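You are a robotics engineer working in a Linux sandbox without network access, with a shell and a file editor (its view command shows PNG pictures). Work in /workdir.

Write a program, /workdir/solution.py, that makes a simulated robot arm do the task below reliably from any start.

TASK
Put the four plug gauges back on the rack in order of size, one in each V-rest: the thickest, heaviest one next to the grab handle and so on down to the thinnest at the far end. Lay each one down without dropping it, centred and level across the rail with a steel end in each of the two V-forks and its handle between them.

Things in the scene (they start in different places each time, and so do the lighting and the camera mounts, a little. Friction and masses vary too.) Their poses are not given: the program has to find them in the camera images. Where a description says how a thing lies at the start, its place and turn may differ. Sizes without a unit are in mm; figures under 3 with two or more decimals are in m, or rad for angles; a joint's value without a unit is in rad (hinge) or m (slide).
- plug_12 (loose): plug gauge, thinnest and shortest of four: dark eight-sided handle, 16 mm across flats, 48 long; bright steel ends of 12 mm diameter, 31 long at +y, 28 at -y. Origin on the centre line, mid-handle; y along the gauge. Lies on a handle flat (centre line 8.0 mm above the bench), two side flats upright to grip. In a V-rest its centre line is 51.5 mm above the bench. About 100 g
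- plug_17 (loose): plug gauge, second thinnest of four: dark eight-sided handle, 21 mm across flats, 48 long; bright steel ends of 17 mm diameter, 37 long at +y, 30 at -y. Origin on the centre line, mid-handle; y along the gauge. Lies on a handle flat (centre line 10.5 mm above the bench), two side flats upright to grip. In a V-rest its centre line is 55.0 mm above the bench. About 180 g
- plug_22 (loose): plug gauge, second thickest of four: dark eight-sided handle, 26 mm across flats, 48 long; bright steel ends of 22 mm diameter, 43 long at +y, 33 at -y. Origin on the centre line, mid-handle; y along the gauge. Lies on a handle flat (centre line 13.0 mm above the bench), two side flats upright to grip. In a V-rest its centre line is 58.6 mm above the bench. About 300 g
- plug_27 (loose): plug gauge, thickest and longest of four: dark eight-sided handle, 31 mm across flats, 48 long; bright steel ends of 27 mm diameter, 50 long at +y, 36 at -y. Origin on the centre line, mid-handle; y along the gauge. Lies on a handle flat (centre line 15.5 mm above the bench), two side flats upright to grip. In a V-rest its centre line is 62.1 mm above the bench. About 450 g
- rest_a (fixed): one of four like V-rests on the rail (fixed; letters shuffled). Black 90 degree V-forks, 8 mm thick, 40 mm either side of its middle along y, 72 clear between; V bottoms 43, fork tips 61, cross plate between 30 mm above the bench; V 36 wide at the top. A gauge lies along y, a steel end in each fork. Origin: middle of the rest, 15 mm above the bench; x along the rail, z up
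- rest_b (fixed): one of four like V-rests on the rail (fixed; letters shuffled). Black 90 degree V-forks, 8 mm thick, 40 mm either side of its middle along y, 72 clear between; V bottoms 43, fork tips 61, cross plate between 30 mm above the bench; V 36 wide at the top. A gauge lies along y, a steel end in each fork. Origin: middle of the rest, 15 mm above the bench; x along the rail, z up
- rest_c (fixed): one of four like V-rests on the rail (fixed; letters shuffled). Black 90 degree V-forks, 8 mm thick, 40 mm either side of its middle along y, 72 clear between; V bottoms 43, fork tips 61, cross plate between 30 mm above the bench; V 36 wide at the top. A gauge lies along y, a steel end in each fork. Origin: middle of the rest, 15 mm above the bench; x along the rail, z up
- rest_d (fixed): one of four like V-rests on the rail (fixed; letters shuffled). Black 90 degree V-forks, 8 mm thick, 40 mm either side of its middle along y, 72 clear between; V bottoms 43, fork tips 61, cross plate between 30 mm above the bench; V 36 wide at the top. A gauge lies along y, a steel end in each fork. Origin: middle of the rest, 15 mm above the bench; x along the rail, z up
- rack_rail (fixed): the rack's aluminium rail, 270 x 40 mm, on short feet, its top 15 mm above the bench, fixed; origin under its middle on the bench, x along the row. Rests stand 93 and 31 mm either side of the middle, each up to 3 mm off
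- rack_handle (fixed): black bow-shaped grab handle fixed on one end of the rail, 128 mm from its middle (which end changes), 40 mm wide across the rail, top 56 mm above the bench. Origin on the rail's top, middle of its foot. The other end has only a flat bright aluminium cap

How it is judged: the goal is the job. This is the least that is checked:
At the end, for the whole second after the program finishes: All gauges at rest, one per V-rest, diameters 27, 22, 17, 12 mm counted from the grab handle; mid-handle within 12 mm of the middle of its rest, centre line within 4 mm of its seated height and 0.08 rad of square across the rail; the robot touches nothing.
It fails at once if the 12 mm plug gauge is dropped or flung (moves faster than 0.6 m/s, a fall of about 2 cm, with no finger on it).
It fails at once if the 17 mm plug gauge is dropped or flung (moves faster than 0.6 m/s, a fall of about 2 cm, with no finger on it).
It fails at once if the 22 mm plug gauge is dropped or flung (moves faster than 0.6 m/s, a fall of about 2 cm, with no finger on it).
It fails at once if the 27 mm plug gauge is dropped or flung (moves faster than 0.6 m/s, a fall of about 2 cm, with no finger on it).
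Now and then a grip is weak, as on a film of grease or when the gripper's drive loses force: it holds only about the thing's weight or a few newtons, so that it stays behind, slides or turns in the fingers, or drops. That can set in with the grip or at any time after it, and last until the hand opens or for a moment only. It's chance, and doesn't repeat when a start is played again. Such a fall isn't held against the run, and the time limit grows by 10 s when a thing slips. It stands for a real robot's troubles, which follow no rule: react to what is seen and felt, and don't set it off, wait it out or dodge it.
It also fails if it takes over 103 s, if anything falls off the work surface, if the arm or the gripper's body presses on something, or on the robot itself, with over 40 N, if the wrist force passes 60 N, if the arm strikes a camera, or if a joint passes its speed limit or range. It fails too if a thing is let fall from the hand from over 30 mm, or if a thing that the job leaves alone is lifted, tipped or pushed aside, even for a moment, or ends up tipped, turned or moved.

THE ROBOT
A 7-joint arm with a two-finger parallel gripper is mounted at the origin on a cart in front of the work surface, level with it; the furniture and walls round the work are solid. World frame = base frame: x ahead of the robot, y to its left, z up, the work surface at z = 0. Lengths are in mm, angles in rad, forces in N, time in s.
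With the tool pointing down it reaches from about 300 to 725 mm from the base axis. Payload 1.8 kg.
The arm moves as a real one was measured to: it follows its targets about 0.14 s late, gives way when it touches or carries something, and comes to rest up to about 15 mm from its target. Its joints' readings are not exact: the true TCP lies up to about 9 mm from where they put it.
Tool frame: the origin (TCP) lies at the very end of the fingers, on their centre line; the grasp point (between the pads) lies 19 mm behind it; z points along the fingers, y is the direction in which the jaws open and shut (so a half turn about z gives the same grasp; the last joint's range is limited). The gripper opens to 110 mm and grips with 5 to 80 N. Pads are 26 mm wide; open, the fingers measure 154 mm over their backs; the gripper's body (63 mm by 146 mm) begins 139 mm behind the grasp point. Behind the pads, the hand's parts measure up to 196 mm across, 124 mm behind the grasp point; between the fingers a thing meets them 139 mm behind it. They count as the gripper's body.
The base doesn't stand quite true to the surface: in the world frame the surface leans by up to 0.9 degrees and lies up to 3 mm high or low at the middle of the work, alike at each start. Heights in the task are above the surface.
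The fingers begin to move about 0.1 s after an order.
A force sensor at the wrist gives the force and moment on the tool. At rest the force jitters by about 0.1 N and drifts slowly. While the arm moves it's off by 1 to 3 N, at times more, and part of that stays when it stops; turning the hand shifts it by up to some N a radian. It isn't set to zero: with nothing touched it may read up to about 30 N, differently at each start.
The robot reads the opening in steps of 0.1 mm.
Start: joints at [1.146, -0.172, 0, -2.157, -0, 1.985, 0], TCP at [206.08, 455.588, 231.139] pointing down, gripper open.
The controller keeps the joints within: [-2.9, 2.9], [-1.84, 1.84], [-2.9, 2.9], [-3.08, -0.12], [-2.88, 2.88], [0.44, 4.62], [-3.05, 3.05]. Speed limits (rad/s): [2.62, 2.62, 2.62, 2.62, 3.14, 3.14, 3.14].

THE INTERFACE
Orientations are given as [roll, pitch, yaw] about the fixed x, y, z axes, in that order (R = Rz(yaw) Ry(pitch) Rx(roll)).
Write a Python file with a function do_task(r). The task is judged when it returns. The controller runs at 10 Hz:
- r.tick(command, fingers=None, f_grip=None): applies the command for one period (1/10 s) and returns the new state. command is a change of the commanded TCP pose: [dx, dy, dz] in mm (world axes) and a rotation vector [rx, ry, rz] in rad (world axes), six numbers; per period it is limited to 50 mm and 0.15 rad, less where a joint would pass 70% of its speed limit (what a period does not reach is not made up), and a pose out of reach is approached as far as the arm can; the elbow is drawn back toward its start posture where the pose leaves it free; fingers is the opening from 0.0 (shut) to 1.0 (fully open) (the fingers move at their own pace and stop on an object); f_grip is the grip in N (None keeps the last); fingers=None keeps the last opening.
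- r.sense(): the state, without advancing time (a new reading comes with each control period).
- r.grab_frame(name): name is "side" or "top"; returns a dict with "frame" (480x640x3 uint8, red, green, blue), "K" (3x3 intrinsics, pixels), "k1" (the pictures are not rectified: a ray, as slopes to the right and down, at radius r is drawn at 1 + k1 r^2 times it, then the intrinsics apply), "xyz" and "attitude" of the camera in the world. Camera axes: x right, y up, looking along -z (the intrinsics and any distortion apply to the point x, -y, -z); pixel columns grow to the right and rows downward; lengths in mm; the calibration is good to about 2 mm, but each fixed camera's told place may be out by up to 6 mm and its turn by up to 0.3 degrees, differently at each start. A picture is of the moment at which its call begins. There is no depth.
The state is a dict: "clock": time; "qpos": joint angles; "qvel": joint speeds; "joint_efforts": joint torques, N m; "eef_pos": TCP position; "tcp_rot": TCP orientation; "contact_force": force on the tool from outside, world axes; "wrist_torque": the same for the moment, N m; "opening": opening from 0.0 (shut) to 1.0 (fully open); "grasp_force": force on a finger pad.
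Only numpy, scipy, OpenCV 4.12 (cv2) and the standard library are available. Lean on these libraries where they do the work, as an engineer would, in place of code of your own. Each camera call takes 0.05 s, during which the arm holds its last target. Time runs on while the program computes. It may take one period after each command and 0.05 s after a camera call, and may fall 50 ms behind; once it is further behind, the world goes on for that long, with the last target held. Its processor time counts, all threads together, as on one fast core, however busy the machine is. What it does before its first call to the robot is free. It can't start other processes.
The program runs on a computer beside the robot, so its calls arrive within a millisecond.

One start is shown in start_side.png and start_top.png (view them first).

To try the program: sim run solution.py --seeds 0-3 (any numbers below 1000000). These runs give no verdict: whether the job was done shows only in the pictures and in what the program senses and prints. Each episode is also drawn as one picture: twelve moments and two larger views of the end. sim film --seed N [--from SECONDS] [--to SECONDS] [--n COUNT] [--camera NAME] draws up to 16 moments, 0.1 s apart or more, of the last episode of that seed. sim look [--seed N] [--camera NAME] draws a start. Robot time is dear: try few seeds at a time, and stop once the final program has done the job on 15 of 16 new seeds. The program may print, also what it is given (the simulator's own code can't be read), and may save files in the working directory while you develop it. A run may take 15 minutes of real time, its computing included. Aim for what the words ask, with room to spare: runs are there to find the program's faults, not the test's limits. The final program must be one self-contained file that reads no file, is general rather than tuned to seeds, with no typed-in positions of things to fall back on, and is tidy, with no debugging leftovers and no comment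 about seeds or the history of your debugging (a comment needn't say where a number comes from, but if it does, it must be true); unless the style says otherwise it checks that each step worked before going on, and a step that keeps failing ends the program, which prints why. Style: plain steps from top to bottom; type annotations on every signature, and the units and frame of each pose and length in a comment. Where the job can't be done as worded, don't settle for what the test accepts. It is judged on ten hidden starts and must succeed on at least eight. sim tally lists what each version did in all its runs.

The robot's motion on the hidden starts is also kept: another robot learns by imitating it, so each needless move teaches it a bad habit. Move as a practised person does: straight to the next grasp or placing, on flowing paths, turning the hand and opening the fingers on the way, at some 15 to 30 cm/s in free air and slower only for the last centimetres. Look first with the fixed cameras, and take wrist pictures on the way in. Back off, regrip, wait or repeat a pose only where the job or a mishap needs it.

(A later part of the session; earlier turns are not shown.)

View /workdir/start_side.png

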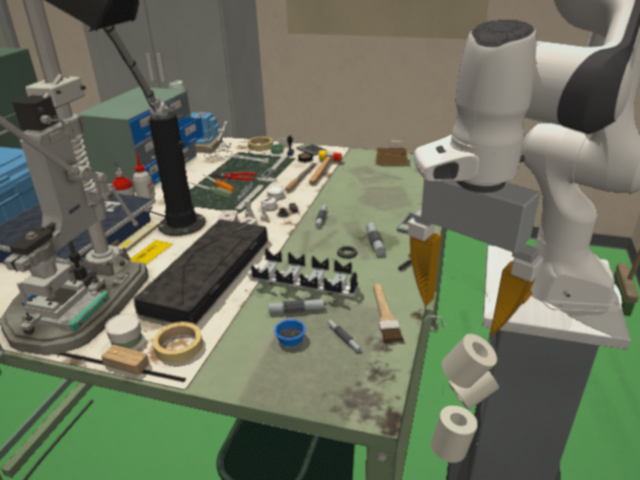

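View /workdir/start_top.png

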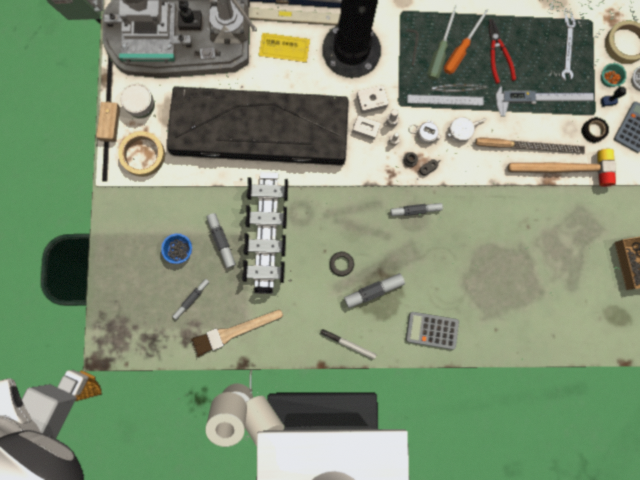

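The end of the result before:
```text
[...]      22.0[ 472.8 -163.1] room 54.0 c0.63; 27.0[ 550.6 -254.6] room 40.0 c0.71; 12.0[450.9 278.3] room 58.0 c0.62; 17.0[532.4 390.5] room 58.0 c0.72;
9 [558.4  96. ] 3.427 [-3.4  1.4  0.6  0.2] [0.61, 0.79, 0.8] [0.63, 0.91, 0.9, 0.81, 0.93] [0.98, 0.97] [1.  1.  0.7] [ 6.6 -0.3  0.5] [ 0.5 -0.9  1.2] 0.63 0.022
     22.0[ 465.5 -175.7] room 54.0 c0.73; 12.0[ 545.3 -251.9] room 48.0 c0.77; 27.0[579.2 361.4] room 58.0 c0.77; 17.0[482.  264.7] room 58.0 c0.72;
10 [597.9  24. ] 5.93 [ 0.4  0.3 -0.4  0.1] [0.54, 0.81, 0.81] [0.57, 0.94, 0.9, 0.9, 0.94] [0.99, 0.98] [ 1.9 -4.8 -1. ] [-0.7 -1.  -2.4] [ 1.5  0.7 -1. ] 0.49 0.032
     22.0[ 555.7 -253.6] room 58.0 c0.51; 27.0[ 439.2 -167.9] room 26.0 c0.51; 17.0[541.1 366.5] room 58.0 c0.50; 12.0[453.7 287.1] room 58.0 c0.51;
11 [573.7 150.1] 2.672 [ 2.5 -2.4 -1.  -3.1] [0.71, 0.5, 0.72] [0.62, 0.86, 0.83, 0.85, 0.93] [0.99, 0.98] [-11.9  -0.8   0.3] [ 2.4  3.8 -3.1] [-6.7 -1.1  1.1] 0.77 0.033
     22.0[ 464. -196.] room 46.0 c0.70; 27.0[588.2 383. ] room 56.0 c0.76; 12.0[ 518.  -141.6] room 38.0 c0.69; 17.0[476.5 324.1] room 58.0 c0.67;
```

```bash
cd /workdir; cat > dev/wrap.py <<'E'

# ---- dev logger
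import pickle as _pk, time as _t
np.set_printoptions(suppress=True,precision=1,linewidth=200)
_real=do_task; _LOG=[]; _SH=[]
_step=Arm.step
def _st(self,goal,*a,**k):
    import sys
    try: return _step(self,goal,*a,**k)
    finally:
        f=sys._getframe(1)
        while f.f_code.co_name in('follow',): f=f.f_back
        _LOG.append((f'{f.f_code.co_name}:{f.f_lineno}',goal.copy(),self.xyz,self.trim.copy(),self.state,self.fingers))
Arm.step=_st
_learn=Offset.learn; _L=[]
def _le(self,xyz,d,s,n):
    _L.append(f'{s:.1f}' if abs(d[2])<.99 else f'z{s:.1f}'); _learn(self,xyz,d,s,n)
Offset.learn=_le
class _R:
    def __init__(s,r): s.r=r
    def tick(s,*a): return s.r.tick(*a)
    def sense(s): return s.r.sense()
    def grab_frame(s,n):
        st=s.r.sense(); f=s.r.grab_frame(n); _SH.append((n,st,f)); return f
def do_task(r):
    try: _real(_R(r))
    finally:
        print('surprises',' '.join(_L))
        try:
            t=View(r.grab_frame('top')); rk=find_rack(View(_SH[0][2]))
            print('FINAL',[tuple(round(float(v),2) for v in handle_shift(t,rk.seat(s))) for s in SIZES])
            _SH.append(('final',r.sense(),{'frame':t.rgb.astype(np.uint8),'rk':rk.xy}))
        except Exception as e: print(e)
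        n=f'/workdir/data/r_{_t.time():.2f}.pkl'; print(n)
        _pk.dump((_LOG,_SH),open(n,'wb'))
E
cat > dev/go.sh <<'E'
cd /workdir; cat solution.py dev/wrap.py > dev/logged.py; sim run dev/logged.py --seeds $1
E
cat > dev/sl.py <<'E'
import pickle,glob,sys,numpy as np
np.set_printoptions(suppress=True,precision=1,linewidth=200,floatmode='fixed')
f=sys.argv[1] if len(sys.argv)>1 and sys.argv[1]!='-' else sorted(glob.glob('/workdir/data/r_*'))[-1]
a,b=(map(float,sys.argv[2:4]) if len(sys.argv)>2 else (0,999))
L,S=pickle.load(open(f,'rb'))
for t,g,x,tr,s,fi in L:
  if a<=s['clock']<=b: print(f"{s['clock']:.2f} {t:9}",x,'e',x-g[:3],'tr',tr[:3],'r',np.rint(np.array([(s['tcp_rot'][0])%(2*np.pi)-np.pi,s['tcp_rot'][1],(s['tcp_rot'][2]-g[3]+3)%(2*np.pi)-3])*1000).astype(int),'F',s['contact_force'],f"{s['opening']*110:.1f} {s['grasp_force']:.0f}")
E
bash dev/go.sh 0; python3 dev/sl.py - 0 15
```

```text
seed 0: ran (29.35 s, 0.6 s of it while the program computed)
  peaks (forces smoothed over 0.04 s; joint_speed as a share of its limit): {'wrist_N': 8.85, 'joint_speed': 0.52}
  printed:
    Rack(xy=array([556.5,  86.7]), yaw=np.float64(2.6552644418986677), rest_x=array([ 93. ,  31.6, -32.5, -94.8])) [Gauge(centre=array([549.1, -74. ,  13. ]), yaw=np.float64(3.66069250234933), size=np.float64(22.0)), Gauge(centre=array([ 548.8, -354. ,   10.5]), yaw=np.float64(3.294676940812602), size=np.float64(17.0)), Gauge(centre=array([556.7, 290.6,   8. ]), yaw=np.float64(0.8220765840534523), size=np.float64(12.0)), Gauge(centre=array([467.3, 467.6,  15.5]), yaw=np.float64(4.973656745601914), size=np.float64(27.0))]
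    picked 27.0 as 27 w 31.2 in hand [ -7.8   0.  -14.9] room 44.0 off [ 4.1 -3.  -6.1]
    seated 27: high 0.9 lateral [-1.3  2.8  0.9]
    picked 12.0 as 12 w 14.2 in hand [-0.1  0.  -6.7] room 58.0 off [ 2.1 -5.6 -6.1]
    seated 12: high 1.2 lateral [-1.6 -2.4  1.2]
    picked 22.0 as 22 w 24.9 in hand [  2.2   0.  -10.7] room 58.0 off [-0.3 -5.9 -6.2]
    seated 22: high -1.1 lateral [-2.9  3.7 -1.1]
    picked 17.0 as 17 w 19.6 in hand [ 7.5  0.  -8.5] room 58.0 off [-1.9 -6.4 -7.4]
    seated 17: high -0.7 lateral [-3.2  4.7 -0.7]
    [array([3.5, 0.6]), array([8.5, 0.6]), array([9. , 0.6]), array([-1.5,  0.6])]
    surprises -5.3 -1.2 z-5.5 3.7 -1.5 z-0.9 -1.2 2.4 z-0.5 0.3 0.2 z-1.2 0.4 1.1 z0.2 0.1 -0.4 z1.1 -0.5 -1.2 z-2.1 0.1 1.1 z0.7
    FINAL [(3.5, 0.57), (8.5, 0.57), (9.0, 0.59), (-1.5, 0.6)]
    /workdir/data/r_1799215419.43.pkl
seed 0 drawn, picture: /workdir/pics/film_14_0.png
1 run
0.71 pick:552  [211.0 456.3 230.1] e [1.1 0.6 0.8] tr [-0.9 -0.1  0.2] r [ 0  0 11] F [ 2.3  4.4 -7.7] 110.0 0
0.81 pick:552  [211.3 456.1 230.0] e [-6.6 -0.0  4.7] tr [-1.4 -0.2  0.2] r [ 0  0 36] F [ 1.6  4.5 -7.4] 84.2 0
0.91 pick:552  [213.7 455.3 228.7] e [-16.6  -1.5   9.6] tr [-1.2 -0.1 -0.2] r [ 1  2 61] F [ 1.4  4.2 -7.9] 60.6 0
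1.01 pick:552  [221.1 455.1 224.9] e [-26.2  -2.5  14.2] tr [-0.4  0.2 -0.8] r [ 3  0 84] F [ 1.9  5.2 -7.4] 57.4 0
1.11 pick:552  [234.7 454.9 217.2] e [-34.2  -3.9  17.3] tr [ 0.8  0.7 -1.5] r [  4  -3 105] F [ 1.6  5.4 -6.9] 57.0 0
1.21 pick:552  [253.9 453.7 205.7] e [-40.0  -6.3  18.3] tr [ 2.1  1.6 -1.8] r [  5  -5 122] F [ 2.8  6.1 -7.9] 57.0 0
1.31 pick:552  [277.9 452.7 192.6] e [-41.0  -8.6  17.6] tr [ 3.2  2.9 -1.8] r [  5  -6 128] F [-0.5  5.0 -8.5] 57.0 0
1.41 pick:552  [304.7 452.6 179.2] e [-39.1 -10.0  16.7] tr [ 4.1  4.5 -1.7] r [  2  -5 129] F [ 2.1  5.8 -8.6] 57.0 0
1.51 pick:552  [332.4 453.3 166.2] e [-36.5 -10.6  16.2] tr [ 4.4  6.1 -1.4] r [ -4  -4 129] F [ 4.0  5.0 -8.4] 57.0 0
1.61 pick:552  [359.3 454.8 153.6] e [-34.6 -10.3  16.1] tr [ 4.3  7.7 -1.1] r [-10  -4 129] F [ 3.0  6.6 -6.3] 57.0 0
1.71 pick:552  [384.3 457.5 141.3] e [-33.8  -8.8  16.3] tr [ 4.2  9.2 -0.9] r [-12  -3 125] F [ 4.0  5.0 -7.9] 57.0 0
1.81 pick:552  [408.1 460.4 129.1] e [-30.2  -6.9  17.1] tr [ 4.3 10.2 -0.7] r [-12  -2 112] F [ 2.7  5.3 -8.7] 57.0 0
1.91 pick:552  [429.6 463.2 116.4] e [-24.2  -5.0  17.8] tr [ 4.4 11.0 -0.5] r [-12  -2  92] F [ 4.4  3.6 -7.1] 57.0 0
2.01 pick:552  [447.5 465.6 102.8] e [-17.3  -3.1  18.1] tr [ 4.4 11.4 -0.3] r [-12  -1  71] F [ 4.7  3.5 -7.2] 57.0 0
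2.11 pick:552  [461.1 467.7  88.5] e [-10.1  -1.3  18.1] tr [ 4.3 11.6  0.0] r [-12   0  49] F [ 3.8  4.5 -7.0] 57.0 0
2.26 pick:554  [472.8 469.5  68.0] e [-0.3  0.4 12.4] tr [ 3.4 11.5  1.6] r [-14   1  19] F [ 4.4  4.6 -7.0] 57.0 0
2.36 pick:554  [475.9 470.6  56.5] e [ 2.8  1.5 14.3] tr [ 2.7 11.2  2.7] r [-15   0   8] F [ 3.2  4.5 -8.0] 57.0 0
2.46 pick:554  [476.6 471.8  45.7] e [ 3.5  2.7 14.8] tr [ 2.0 10.6  3.0] r [-15   0   4] F [ 3.1  4.1 -8.2] 57.0 0
2.56 pick:554  [476.6 473.5  36.0] e [ 3.5  4.4 14.0] tr [1.3 9.8 2.9] r [-14   0   2] F [ 3.0  4.1 -7.2] 57.0 0
2.66 pick:554  [476.8 474.8  27.4] e [ 3.7  5.6 12.1] tr [0.6 8.6 2.5] r [-12  -1   2] F [ 3.3  4.3 -7.8] 57.0 0
2.76 pick:554  [477.0 475.2  20.0] e [3.9 6.0 9.0] tr [-0.2  7.4  2.1] r [-11  -1   1] F [ 3.9  5.2 -8.6] 57.0 0
2.86 pick:563  [477.0 474.6  14.1] e [3.9 5.5 5.8] tr [-1.0  6.3  1.9] r [-9  0  0] F [ 3.2  3.8 -7.6] 57.0 0
2.96 pick:563  [476.6 473.7  10.1] e [3.5 4.5 4.3] tr [-1.7  5.4  1.7] r [-7  1 -2] F [ 3.2  4.3 -7.5] 57.0 0
3.06 pick:563  [475.9 472.8   7.5] e [2.8 3.7 4.2] tr [-2.2  4.7  1.6] r [-4  1 -3] F [ 3.4  4.1 -7.4] 57.0 0
3.16 pick:563  [475.6 472.5   5.6] e [2.5 3.4 4.8] tr [-2.7  4.0  1.3] r [-2  1 -4] F [ 2.2  2.8 -2.9] 57.0 3
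3.26 pick:563  [475.6 472.6   5.5] e [2.5 3.4 7.2] tr [-3.2  3.3  0.6] r [ 0  1 -5] F [ 2.1  2.5 -1.0] 57.0 3
3.36 pick:574  [475.7 469.1   0.3] e [ 2.6 -0.0 -3.8] tr [-3.2  3.3  0.6] r [ 2  2 -6] F [ 2.5  1.9 -3.8] 57.0 2
3.46 pick:574  [475.0 470.3   0.6] e [ 1.9  1.2 -3.5] tr [-3.2  3.3  0.6] r [ 4  2 -5] F [ 2.3  6.5 -7.5] 31.2 4
3.56 pick:574  [474.5 471.1   0.6] e [ 1.3  1.9 -3.5] tr [-3.2  3.3  0.6] r [ 5  2 -4] F [ 3.6  3.3 -5.6] 28.5 40
3.66 place:594 [474.5 471.1   0.6] e [ 1.3  2.0 -6.2] tr [-3.5  2.9  1.3] r [ 6  2 -5] F [ 3.7  3.4 -6.9] 28.5 40
3.76 place:594 [474.5 471.1   0.7] e [  1.4   2.0 -12.4] tr [-3.8  2.5  2.3] r [ 7  3 -6] F [ 4.0  3.7 -9.8] 28.5 40
3.86 place:594 [474.3 471.5   1.0] e [  1.2   2.3 -22.1] tr [-4.0  2.1  3.9] r [ 9  4 -6] F [  3.6   3.8 -13.0] 28.5 40
3.96 place:594 [472.7 471.9   3.1] e [ -0.4   2.8 -33.6] tr [-3.9  1.5  5.5] r [10  6 -6] F [  3.2   4.5 -14.7] 28.5 40
4.06 place:594 [470.3 472.0  10.9] e [ -2.9   3.6 -42.6] tr [-3.3  0.9  7.1] r [10 11 -8] F [  3.2   3.7 -14.0] 28.5 40
4.16 place:594 [468.8 471.5  25.8] e [ -4.4   8.4 -43.8] tr [-2.5  0.4  8.7] r [ 10  13 -18] F [  3.1   2.0 -15.1] 28.5 40
4.26 place:594 [469.4 469.0  45.6] e [ -3.9  16.4 -36.6] tr [-1.7 -0.4 10.3] r [  9  11 -41] F [  2.9   3.7 -12.3] 28.5 40
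4.36 place:594 [472.4 463.5  66.1] e [ -1.2  26.3 -25.0] tr [-1.6 -1.7 11.9] r [  9   7 -67] F [  2.5   5.4 -13.2] 28.5 40
4.46 place:594 [476.9 452.9  82.8] e [  3.0  36.3 -13.6] tr [-2.2 -3.3 12.8] r [ 11   1 -88] F [  4.2   6.9 -12.7] 28.5 40
4.56 place:594 [481.1 434.8  93.0] e [ 6.8 43.8 -5.0] tr [-3.7 -4.9 13.1] r [  11   -1 -106] F [  4.4   7.8 -12.7] 28.5 40
4.66 place:594 [482.5 408.4  97.1] e [ 7.8 45.4 -0.9] tr [-5.3 -6.4 13.1] r [   8    6 -117] F [  4.3   4.0 -12.5] 28.5 40
4.76 place:594 [482.5 377.9  97.3] e [ 7.5 42.8 -0.7] tr [-6.9 -7.1 13.2] r [   7   14 -120] F [  2.5   3.5 -11.8] 28.5 40
4.86 place:594 [481.9 346.2  95.9] e [ 6.4 39.1 -2.1] tr [-8.3 -7.1 13.7] r [   7   18 -120] F [  4.4   3.1 -13.4] 28.5 40
4.96 place:594 [480.2 314.9  94.7] e [ 4.3 35.8 -3.3] tr [-9.3 -6.4 14.3] r [   8   20 -119] F [  3.6   4.0 -12.4] 28.5 40
5.06 place:594 [477.9 285.1  94.5] e [ 1.6 34.0 -3.5] tr [-9.7 -5.4 15.0] r [   9   20 -117] F [  2.7   2.8 -14.5] 28.5 40
5.16 place:594 [475.6 256.7  95.2] e [-1.1 33.6 -2.8] tr [-9.6 -4.3 15.6] r [  11   19 -114] F [  0.6   2.9 -16.2] 28.5 40
5.26 place:594 [473.9 229.3  96.5] e [-3.2 33.0 -1.0] tr [-9.1 -3.3 15.9] r [  12   16 -109] F [  3.1   3.2 -12.6] 28.5 40
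5.36 place:594 [472.9 202.9  97.4] e [-4.5 28.7  3.1] tr [-8.2 -2.4 15.9] r [ 13  12 -96] F [  2.5   4.4 -12.2] 28.5 40
5.46 place:594 [472.5 179.3  96.6] e [-5.2 22.0  8.3] tr [-7.3 -1.7 15.7] r [ 12   8 -80] F [  1.5   3.2 -11.8] 28.5 40
5.56 place:594 [472.1 160.3  93.2] e [-5.7 14.8 12.1] tr [-6.2 -0.9 15.2] r [ 11   3 -62] F [  3.0   3.4 -10.8] 28.5 40
5.66 place:594 [471.6 147.0  86.8] e [-6.3  8.3 13.5] tr [-5.0 -0.3 14.6] r [  9   0 -43] F [  3.4   3.9 -12.5] 28.5 40
5.81 place:597 [465.5 137.6  77.0] e [-12.5   0.6  11.8] tr [-3.4  0.5 14.5] r [  7  -3 -17] F [  2.6   3.6 -13.2] 27.6 40
5.91 place:597 [465.1 136.8  73.0] e [-12.9  -0.3  14.6] tr [-1.8  0.7 13.6] r [ 4 -5 -6] F [  2.3   4.1 -12.7] 27.6 40
6.01 place:597 [466.5 137.3  68.8] e [-11.5   0.3  14.9] tr [-0.2  0.6 12.1] r [ 0 -6 -1] F [  2.4   5.1 -12.2] 27.6 40
6.11 place:597 [468.2 137.9  63.6] e [-9.8  0.9 12.4] tr [ 1.4  0.4 10.5] r [-3 -6  3] F [  2.6   4.9 -12.6] 27.6 40
6.21 place:610 [469.2 137.9  58.0] e [-8.8  0.9  9.2] tr [3.0 0.3 9.4] r [-5 -4  5] F [  2.1   3.9 -11.5] 27.6 40
6.31 place:610 [472.5 137.2  54.3] e [-5.5  0.1  8.1] tr [4.1 0.2 8.5] r [-11  -7   5] F [  3.1   3.4 -10.6] 27.6 40
6.41 place:610 [474.8 135.7  51.6] e [-3.5 -1.2  7.9] tr [4.1 0.2 8.5] r [-14  -8   5] F [  3.9   3.9 -10.6] 27.6 40
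6.51 place:610 [476.6 134.3  49.5] e [-2.2 -2.2  8.2] tr [4.1 0.2 8.5] r [-16  -8   5] F [  3.0   3.3 -10.3] 27.6 40
6.61 place:610 [477.8 133.9  48.1] e [-1.4 -2.5  9.4] tr [4.1 0.2 8.5] r [-17  -8   5] F [-0.0  3.0 -3.7] 27.6 40
6.71 place:610 [477.8 134.0  48.1] e [-0.9 -2.7 11.9] tr [4.1 0.2 8.5] r [-17  -9   5] F [ 0.7  3.2 -4.4] 27.6 40
6.81 place:621 [478.2 133.0  47.5] e [-0.5 -3.7 -2.9] tr [4.1 0.2 8.5] r [-16  -9   5] F [ 1.5  2.7 -7.6] 27.6 40
6.91 place:621 [479.3 134.4  48.9] e [ 0.7 -2.3 -1.5] tr [4.1 0.2 8.5] r [-17 -10   7] F [ 1.6  4.8 -7.2] 38.1 0
7.01 pick:550  [481.6 136.8  51.3] e [ 2.9  0.1 -1.8] tr [3.6 0.2 8.3] r [-19 -12  10] F [ 2.3  4.5 -7.3] 39.7 0
7.11 pick:550  [482.8 138.3  53.4] e [ 4.1  1.6 -6.0] tr [ 2.7 -0.1  8.0] r [-19 -12  12] F [ 2.1  5.2 -7.6] 40.0 0
7.21 pick:550  [483.0 138.7  56.3] e [  3.9   1.1 -11.8] tr [ 1.9 -0.5  8.1] r [-16 -10   5] F [ 2.2  4.8 -8.1] 40.0 0
7.31 pick:550  [483.0 139.4  61.7] e [  2.1  -1.7 -15.0] tr [ 1.1 -0.9  8.7] r [-12  -7 -22] F [ 2.6  4.5 -8.3] 40.0 0
7.41 pick:550  [483.6 141.8  70.1] e [ -0.3  -5.4 -15.3] tr [ 0.4 -1.4  9.3] r [ -9  -6 -53] F [ 1.7  5.1 -7.7] 40.0 0
7.51 pick:550  [485.1 146.4  80.3] e [ -3.1  -9.4 -12.9] tr [-0.1 -1.7  9.7] r [ -8  -7 -85] F [ 1.7  4.6 -8.2] 40.0 0
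7.61 pick:550  [487.9 153.4  90.6] e [ -5.9 -13.7  -6.7] tr [-0.4 -1.9  9.6] r [  -9   -8 -117] F [ 1.8  4.2 -8.3] 40.0 0
7.71 pick:552  [491.6 162.3  99.6] e [ -9.0 -18.5   1.6] tr [-0.4 -1.8  8.8] r [ -12   -9 -148] F [ 1.8  5.5 -7.6] 40.0 0
7.81 pick:552  [495.2 172.8 106.8] e [-12.5 -22.1   8.8] tr [ 0.1 -1.3  7.2] r [ -17  -11 -165] F [ 2.6  5.3 -7.6] 37.6 0
7.91 pick:552  [499.9 184.7 110.6] e [-14.9 -24.4  12.6] tr [ 1.1 -0.4  5.6] r [ -21   -9 -172] F [ 1.0  6.5 -5.5] 37.4 0
8.01 pick:552  [506.0 197.8 110.8] e [-15.8 -25.5  12.8] tr [2.3 0.7 4.0] r [ -21   -7 -175] F [ 0.7  3.2 -7.8] 37.4 0
8.11 pick:552  [513.2 212.2 108.5] e [-15.7 -25.3  10.5] tr [3.5 1.8 2.4] r [ -19   -4 -176] F [ 1.1  4.0 -6.4] 37.4 0
8.21 pick:552  [521.0 227.6 105.4] e [-14.9 -24.1   7.4] tr [4.5 2.6 0.9] r [ -15   -3 -176] F [-0.7  5.7 -6.8] 37.4 0
8.31 pick:552  [529.0 243.6 102.2] e [-13.4 -21.1   5.5] tr [5.3 3.1 0.0] r [ -11   -4 -168] F [ 1.4  3.6 -8.0] 37.4 0
8.41 pick:552  [536.7 259.2  99.0] e [-11.0 -15.9   6.2] tr [ 5.9  3.2 -0.3] r [  -9   -8 -147] F [ 1.5  4.0 -6.8] 37.4 0
8.51 pick:552  [543.6 272.6  94.7] e [ -8.0 -10.4   8.5] tr [ 6.3  2.8 -0.4] r [  -9  -10 -119] F [ 0.8  6.7 -7.3] 37.4 0
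8.61 pick:552  [549.4 282.4  88.5] e [-4.8 -5.9 11.6] tr [ 6.4  2.3 -0.3] r [ -8 -10 -88] F [ 1.4  3.3 -8.6] 37.4 0
8.76 pick:554  [554.8 287.9  76.4] e [-0.8 -3.1 11.7] tr [6.1 2.0 0.5] r [  2 -11 -44] F [ 3.1  4.9 -7.1] 37.4 0
8.86 pick:554  [555.6 289.8  67.1] e [-0.2 -1.7 16.9] tr [6.0 2.0 1.0] r [  7 -12 -22] F [ 0.6  4.3 -8.5] 37.4 0
8.96 pick:554  [556.4 291.2  55.9] e [ 0.6 -0.2 19.8] tr [5.9 2.0 1.1] r [  8 -11 -10] F [ 0.7  3.0 -7.4] 37.4 0
9.06 pick:554  [557.6 292.7  43.3] e [ 1.8  1.2 19.1] tr [5.5 1.8 0.7] r [  8 -10  -4] F [ 0.1  3.5 -7.1] 37.4 0
9.16 pick:554  [558.6 293.9  30.5] e [ 2.9  2.4 15.9] tr [4.9 1.3 0.4] r [  8 -10  -1] F [ 1.7  4.2 -7.4] 37.4 0
9.26 pick:554  [559.2 294.8  18.8] e [ 3.4  3.3 11.4] tr [4.3 0.6 0.4] r [  8 -10   0] F [ 1.5  4.0 -7.7] 37.4 0
9.36 pick:554  [559.3 295.1   9.2] e [3.5 3.6 6.9] tr [ 3.6 -0.1  0.6] r [  7 -10   1] F [ 1.4  4.7 -7.9] 37.4 0
9.46 pick:563  [558.9 294.8   2.5] e [3.1 3.3 3.1] tr [ 2.9 -0.7  1.0] r [  7 -10   1] F [ 1.1  3.8 -7.7] 37.4 0
9.56 pick:563  [559.2 294.8   0.4] e [3.4 3.3 3.5] tr [ 2.3 -1.4  1.0] r [ 5 -8  2] F [-0.2  3.6 -1.3] 37.4 3
9.66 pick:563  [559.2 294.8   0.5] e [3.4 3.3 6.1] tr [ 1.6 -2.1  0.5] r [ 5 -7  2] F [-0.6  3.1 -1.7] 37.4 3
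9.76 pick:574  [559.4 294.5   0.3] e [ 3.6  3.1 -3.9] tr [ 1.6 -2.1  0.5] r [ 5 -6  2] F [-0.7  3.2 -2.5] 37.4 3
9.86 pick:574  [561.1 295.6   1.4] e [ 5.3  4.2 -2.8] tr [ 1.6 -2.1  0.5] r [ 0 -4  3] F [ 1.5  4.6 -7.5] 12.6 35
9.96 pick:574  [561.1 295.6   1.3] e [ 5.3  4.1 -2.8] tr [ 1.6 -2.1  0.5] r [ 0 -3  3] F [ 1.0  4.4 -5.6] 11.5 40
10.06 place:594 [561.1 295.6   1.3] e [ 5.3  4.1 -5.5] tr [ 0.5 -2.9  1.0] r [ 0 -2  4] F [ 1.3  4.8 -6.4] 11.5 40
10.16 place:594 [561.3 295.4   1.5] e [  5.5   4.0 -11.7] tr [-0.6 -3.7  1.9] r [ 0 -2  4] F [ 1.0  4.6 -8.7] 11.5 40
10.26 place:594 [562.1 294.9   3.0] e [  6.4   3.5 -20.2] tr [-1.9 -4.4  3.4] r [-1  0  3] F [ 0.4  4.4 -9.9] 11.5 40
10.36 place:594 [562.5 294.0   8.6] e [  6.7   2.6 -28.2] tr [-3.2 -4.9  5.0] r [-1  1  3] F [  1.4   3.3 -10.1] 11.5 40
10.46 place:594 [561.9 292.7  20.1] e [  5.9   1.9 -33.4] tr [-4.4 -5.2  6.6] r [0 2 6] F [  1.6   4.4 -10.6] 11.5 40
10.56 place:594 [560.9 290.8  37.2] e [  3.4   4.3 -32.5] tr [-5.4 -5.1  8.2] r [ 2  4 28] F [ 1.9  4.3 -9.1] 11.5 40
10.66 place:594 [560.7 286.5  57.2] e [  0.3   8.5 -25.0] tr [-6.2 -4.8  9.4] r [ 2  8 67] F [ 2.1  3.4 -7.6] 11.5 40
10.76 place:594 [562.3 278.4  76.4] e [ -2.4  13.0 -14.7] tr [-6.8 -4.2  9.6] r [  1  14 106] F [-0.2  3.5 -6.2] 11.5 40
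10.86 place:594 [565.7 266.6  91.4] e [-4.6 18.1 -4.9] tr [-7.4 -3.4  8.8] r [  0  20 140] F [-0.1  3.6 -8.0] 11.5 40
10.96 place:594 [570.8 251.9 100.7] e [-6.7 24.3  2.7] tr [-7.9 -2.7  7.5] r [ -2  23 171] F [ 2.6  5.1 -8.0] 11.5 40
11.06 place:594 [577.3 233.6 103.7] e [-7.9 28.8  5.7] tr [-8.4 -2.2  6.2] r [ -4  23 191] F [ 2.1  6.0 -7.3] 11.5 40
11.16 place:594 [583.8 211.1 102.3] e [-9.2 29.0  4.3] tr [-8.8 -1.7  5.4] r [ -2  21 197] F [-0.2  6.4 -9.1] 11.5 40
11.26 place:594 [589.3 186.0 100.0] e [-11.4  26.8   2.0] tr [-8.7 -0.6  5.0] r [  2  20 197] F [ 0.9  3.3 -8.2] 11.5 40
11.36 place:594 [595.1 161.3  98.9] e [-13.4  24.9   0.9] tr [-8.1  0.8  4.8] r [  3  18 195] F [ 1.3  3.2 -8.5] 11.5 40
11.46 place:594 [601.1 137.9  99.2] e [-15.2  24.3   1.2] tr [-7.3  2.3  4.5] r [  1  15 193] F [  2.9   3.6 -10.0] 11.5 40
11.56 place:594 [606.0 115.8  99.7] e [-17.7  24.2   2.2] tr [-5.9  3.7  4.2] r [  0  12 187] F [ 1.0  3.9 -8.1] 11.5 40
11.66 place:594 [610.1  95.1  99.7] e [-19.8  21.6   5.3] tr [-4.3  4.7  3.8] r [ -1   9 166] F [ 2.4  2.8 -6.9] 11.5 40
11.76 place:594 [614.6  77.0  98.3] e [-20.1  17.5   9.7] tr [-2.7  5.5  3.3] r [  0   6 137] F [ 2.6  2.9 -7.3] 11.5 40
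11.86 place:594 [619.0  62.6  94.5] e [-18.9  13.0  13.9] tr [-1.1  6.0  2.5] r [  2   5 105] F [ 0.8  2.6 -7.1] 11.5 40
11.96 place:594 [623.8  52.6  87.7] e [-16.1   8.6  15.5] tr [0.5 6.2 1.8] r [ 3  4 73] F [ 3.8  3.3 -8.4] 11.5 40
12.06 place:594 [628.0  46.4  78.2] e [-12.4   3.9  14.9] tr [2.1 6.1 1.2] r [ 3  5 40] F [ 2.6  4.8 -9.0] 11.5 40
12.21 place:597 [631.6  42.5  63.2] e [-8.8 -0.0  7.5] tr [3.7 6.3 2.0] r [ 3  9 13] F [ 2.5  3.3 -8.2] 11.5 40
12.31 place:597 [633.2  43.2  55.4] e [-7.2  0.7  5.1] tr [5.2 6.1 2.6] r [ 3 10  7] F [ 2.7  4.1 -8.3] 11.5 40
12.41 place:610 [637.3  43.9  51.4] e [-3.1  1.4  4.1] tr [5.8 5.8 2.9] r [-2  7  3] F [ 2.6  4.6 -7.9] 11.5 40
12.51 place:610 [639.6  44.3  49.4] e [-0.8  1.8  4.6] tr [5.9 5.5 2.7] r [-3  4  1] F [ 3.1  5.0 -7.7] 11.5 40
12.61 place:610 [641.0  44.3  48.2] e [0.6 1.8 5.9] tr [5.8 5.1 2.2] r [-3  1  0] F [ 3.1  4.6 -6.9] 11.5 40
12.71 place:610 [642.1  44.1  47.0] e [1.8 1.6 7.2] tr [5.8 5.1 2.2] r [-4 -2 -2] F [ 3.4  3.6 -6.2] 11.5 40
12.81 place:610 [642.9  43.9  46.1] e [2.3 1.5 8.8] tr [5.8 5.1 2.2] r [-4 -4 -3] F [ 2.8  4.2 -3.6] 11.5 40
12.91 place:610 [642.9  43.9  46.0] e [ 2.5  1.4 11.2] tr [5.8 5.1 2.2] r [-3 -7 -4] F [ 2.3  3.2 -2.9] 11.5 40
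13.01 place:621 [643.5  43.3  45.4] e [ 3.1  0.9 -2.9] tr [5.8 5.1 2.2] r [-2 -9 -5] F [ 1.4  3.2 -4.6] 11.5 40
13.11 place:621 [644.0  44.9  45.9] e [ 3.6  2.5 -2.4] tr [5.8 5.1 2.2] r [ -1 -11  -5] F [ 2.5  4.9 -7.7] 22.9 0
13.21 pick:550  [644.6  47.3  46.3] e [ 4.1  4.9 -4.7] tr [5.0 4.1 2.6] r [ -1 -14  -5] F [ 2.6  4.4 -7.5] 24.7 0
13.31 pick:550  [645.0  49.1  47.3] e [  4.6   6.6 -10.1] tr [4.1 2.8 3.2] r [  1 -16  -5] F [ 2.4  4.6 -8.2] 24.9 0
13.41 pick:550  [645.6  49.7  49.7] e [  5.6   7.9 -16.7] tr [3.1 1.3 4.2] r [  3 -17 -11] F [ 2.7  4.9 -8.5] 24.9 0
13.51 pick:550  [646.0  48.4  55.1] e [  8.5   9.9 -20.3] tr [1.9 0.1 5.7] r [  5 -15 -37] F [ 2.5  5.7 -8.5] 24.9 0
13.61 pick:550  [645.2  44.8  63.7] e [ 12.1  12.2 -20.8] tr [ 0.6 -0.9  7.3] r [  4 -11 -76] F [ 2.2  5.4 -9.1] 24.9 0
13.71 pick:550  [643.3  39.3  75.1] e [ 16.5  15.2 -17.5] tr [-1.0 -1.8  8.5] r [   3   -8 -110] F [ 1.5  5.2 -8.3] 24.9 0
13.81 pick:550  [640.8  30.9  87.5] e [22.2 17.8 -9.7] tr [-2.6 -2.5  8.9] r [   1   -8 -141] F [ 1.7  4.4 -6.7] 24.9 0
13.91 pick:552  [635.4  19.1  97.1] e [27.0 19.7 -0.9] tr [-4.2 -2.8  8.5] r [  -2   -9 -170] F [ 2.2  4.2 -6.5] 24.9 0
14.01 pick:552  [625.5   4.4 101.9] e [27.7 19.3  3.9] tr [-5.8 -2.7  7.7] r [   0   -9 -186] F [ 1.9  4.6 -5.2] 41.6 0
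14.11 pick:552  [611.5 -11.7 102.6] e [24.3 17.6  4.6] tr [-7.4 -2.2  6.7] r [   8   -8 -192] F [ 2.5  5.0 -5.8] 45.2 0
14.21 pick:552  [597.9 -27.4 101.3] e [21.2 16.0  3.4] tr [-8.7 -1.4  6.1] r [  12  -10 -192] F [ 3.0  4.6 -6.8] 45.6 0
14.31 pick:552  [585.0 -41.8  99.1] e [17.3 13.7  3.6] tr [-9.6 -0.6  5.8] r [  12  -12 -176] F [ 1.3  5.3 -6.7] 45.6 0
14.41 pick:552  [573.2 -54.0  96.3] e [12.6 11.0  5.9] tr [-9.9  0.1  5.9] r [  10  -13 -150] F [ 2.8  3.4 -7.5] 45.6 0
14.51 pick:552  [563.3 -63.4  92.3] e [7.8 8.5 9.7] tr [-9.9  0.5  5.9] r [   7  -12 -120] F [ 1.4  4.3 -5.5] 45.6 0
14.61 pick:552  [555.7 -69.8  86.2] e [ 3.3  6.3 14.2] tr [-9.5  0.6  5.8] r [  4 -11 -87] F [ 1.2  3.4 -6.4] 45.6 0
14.76 pick:554  [548.0 -74.7  74.5] e [-3.2  3.1 15.7] tr [-8.4  0.7  6.1] r [  2  -9 -43] F [ 1.2  4.0 -7.3] 45.6 0
14.86 pick:554  [545.1 -74.3  67.0] e [-6.1  3.4 23.1] tr [-7.1  0.1  5.6] r [ -2  -6 -23] F [ 0.4  3.7 -8.0] 45.6 0
14.96 pick:554  [543.6 -73.0  57.6] e [-7.6  4.7 26.9] tr [-5.6 -0.8  4.0] r [ -5  -2 -13] F [ 0.5  4.1 -6.3] 45.6 0
```

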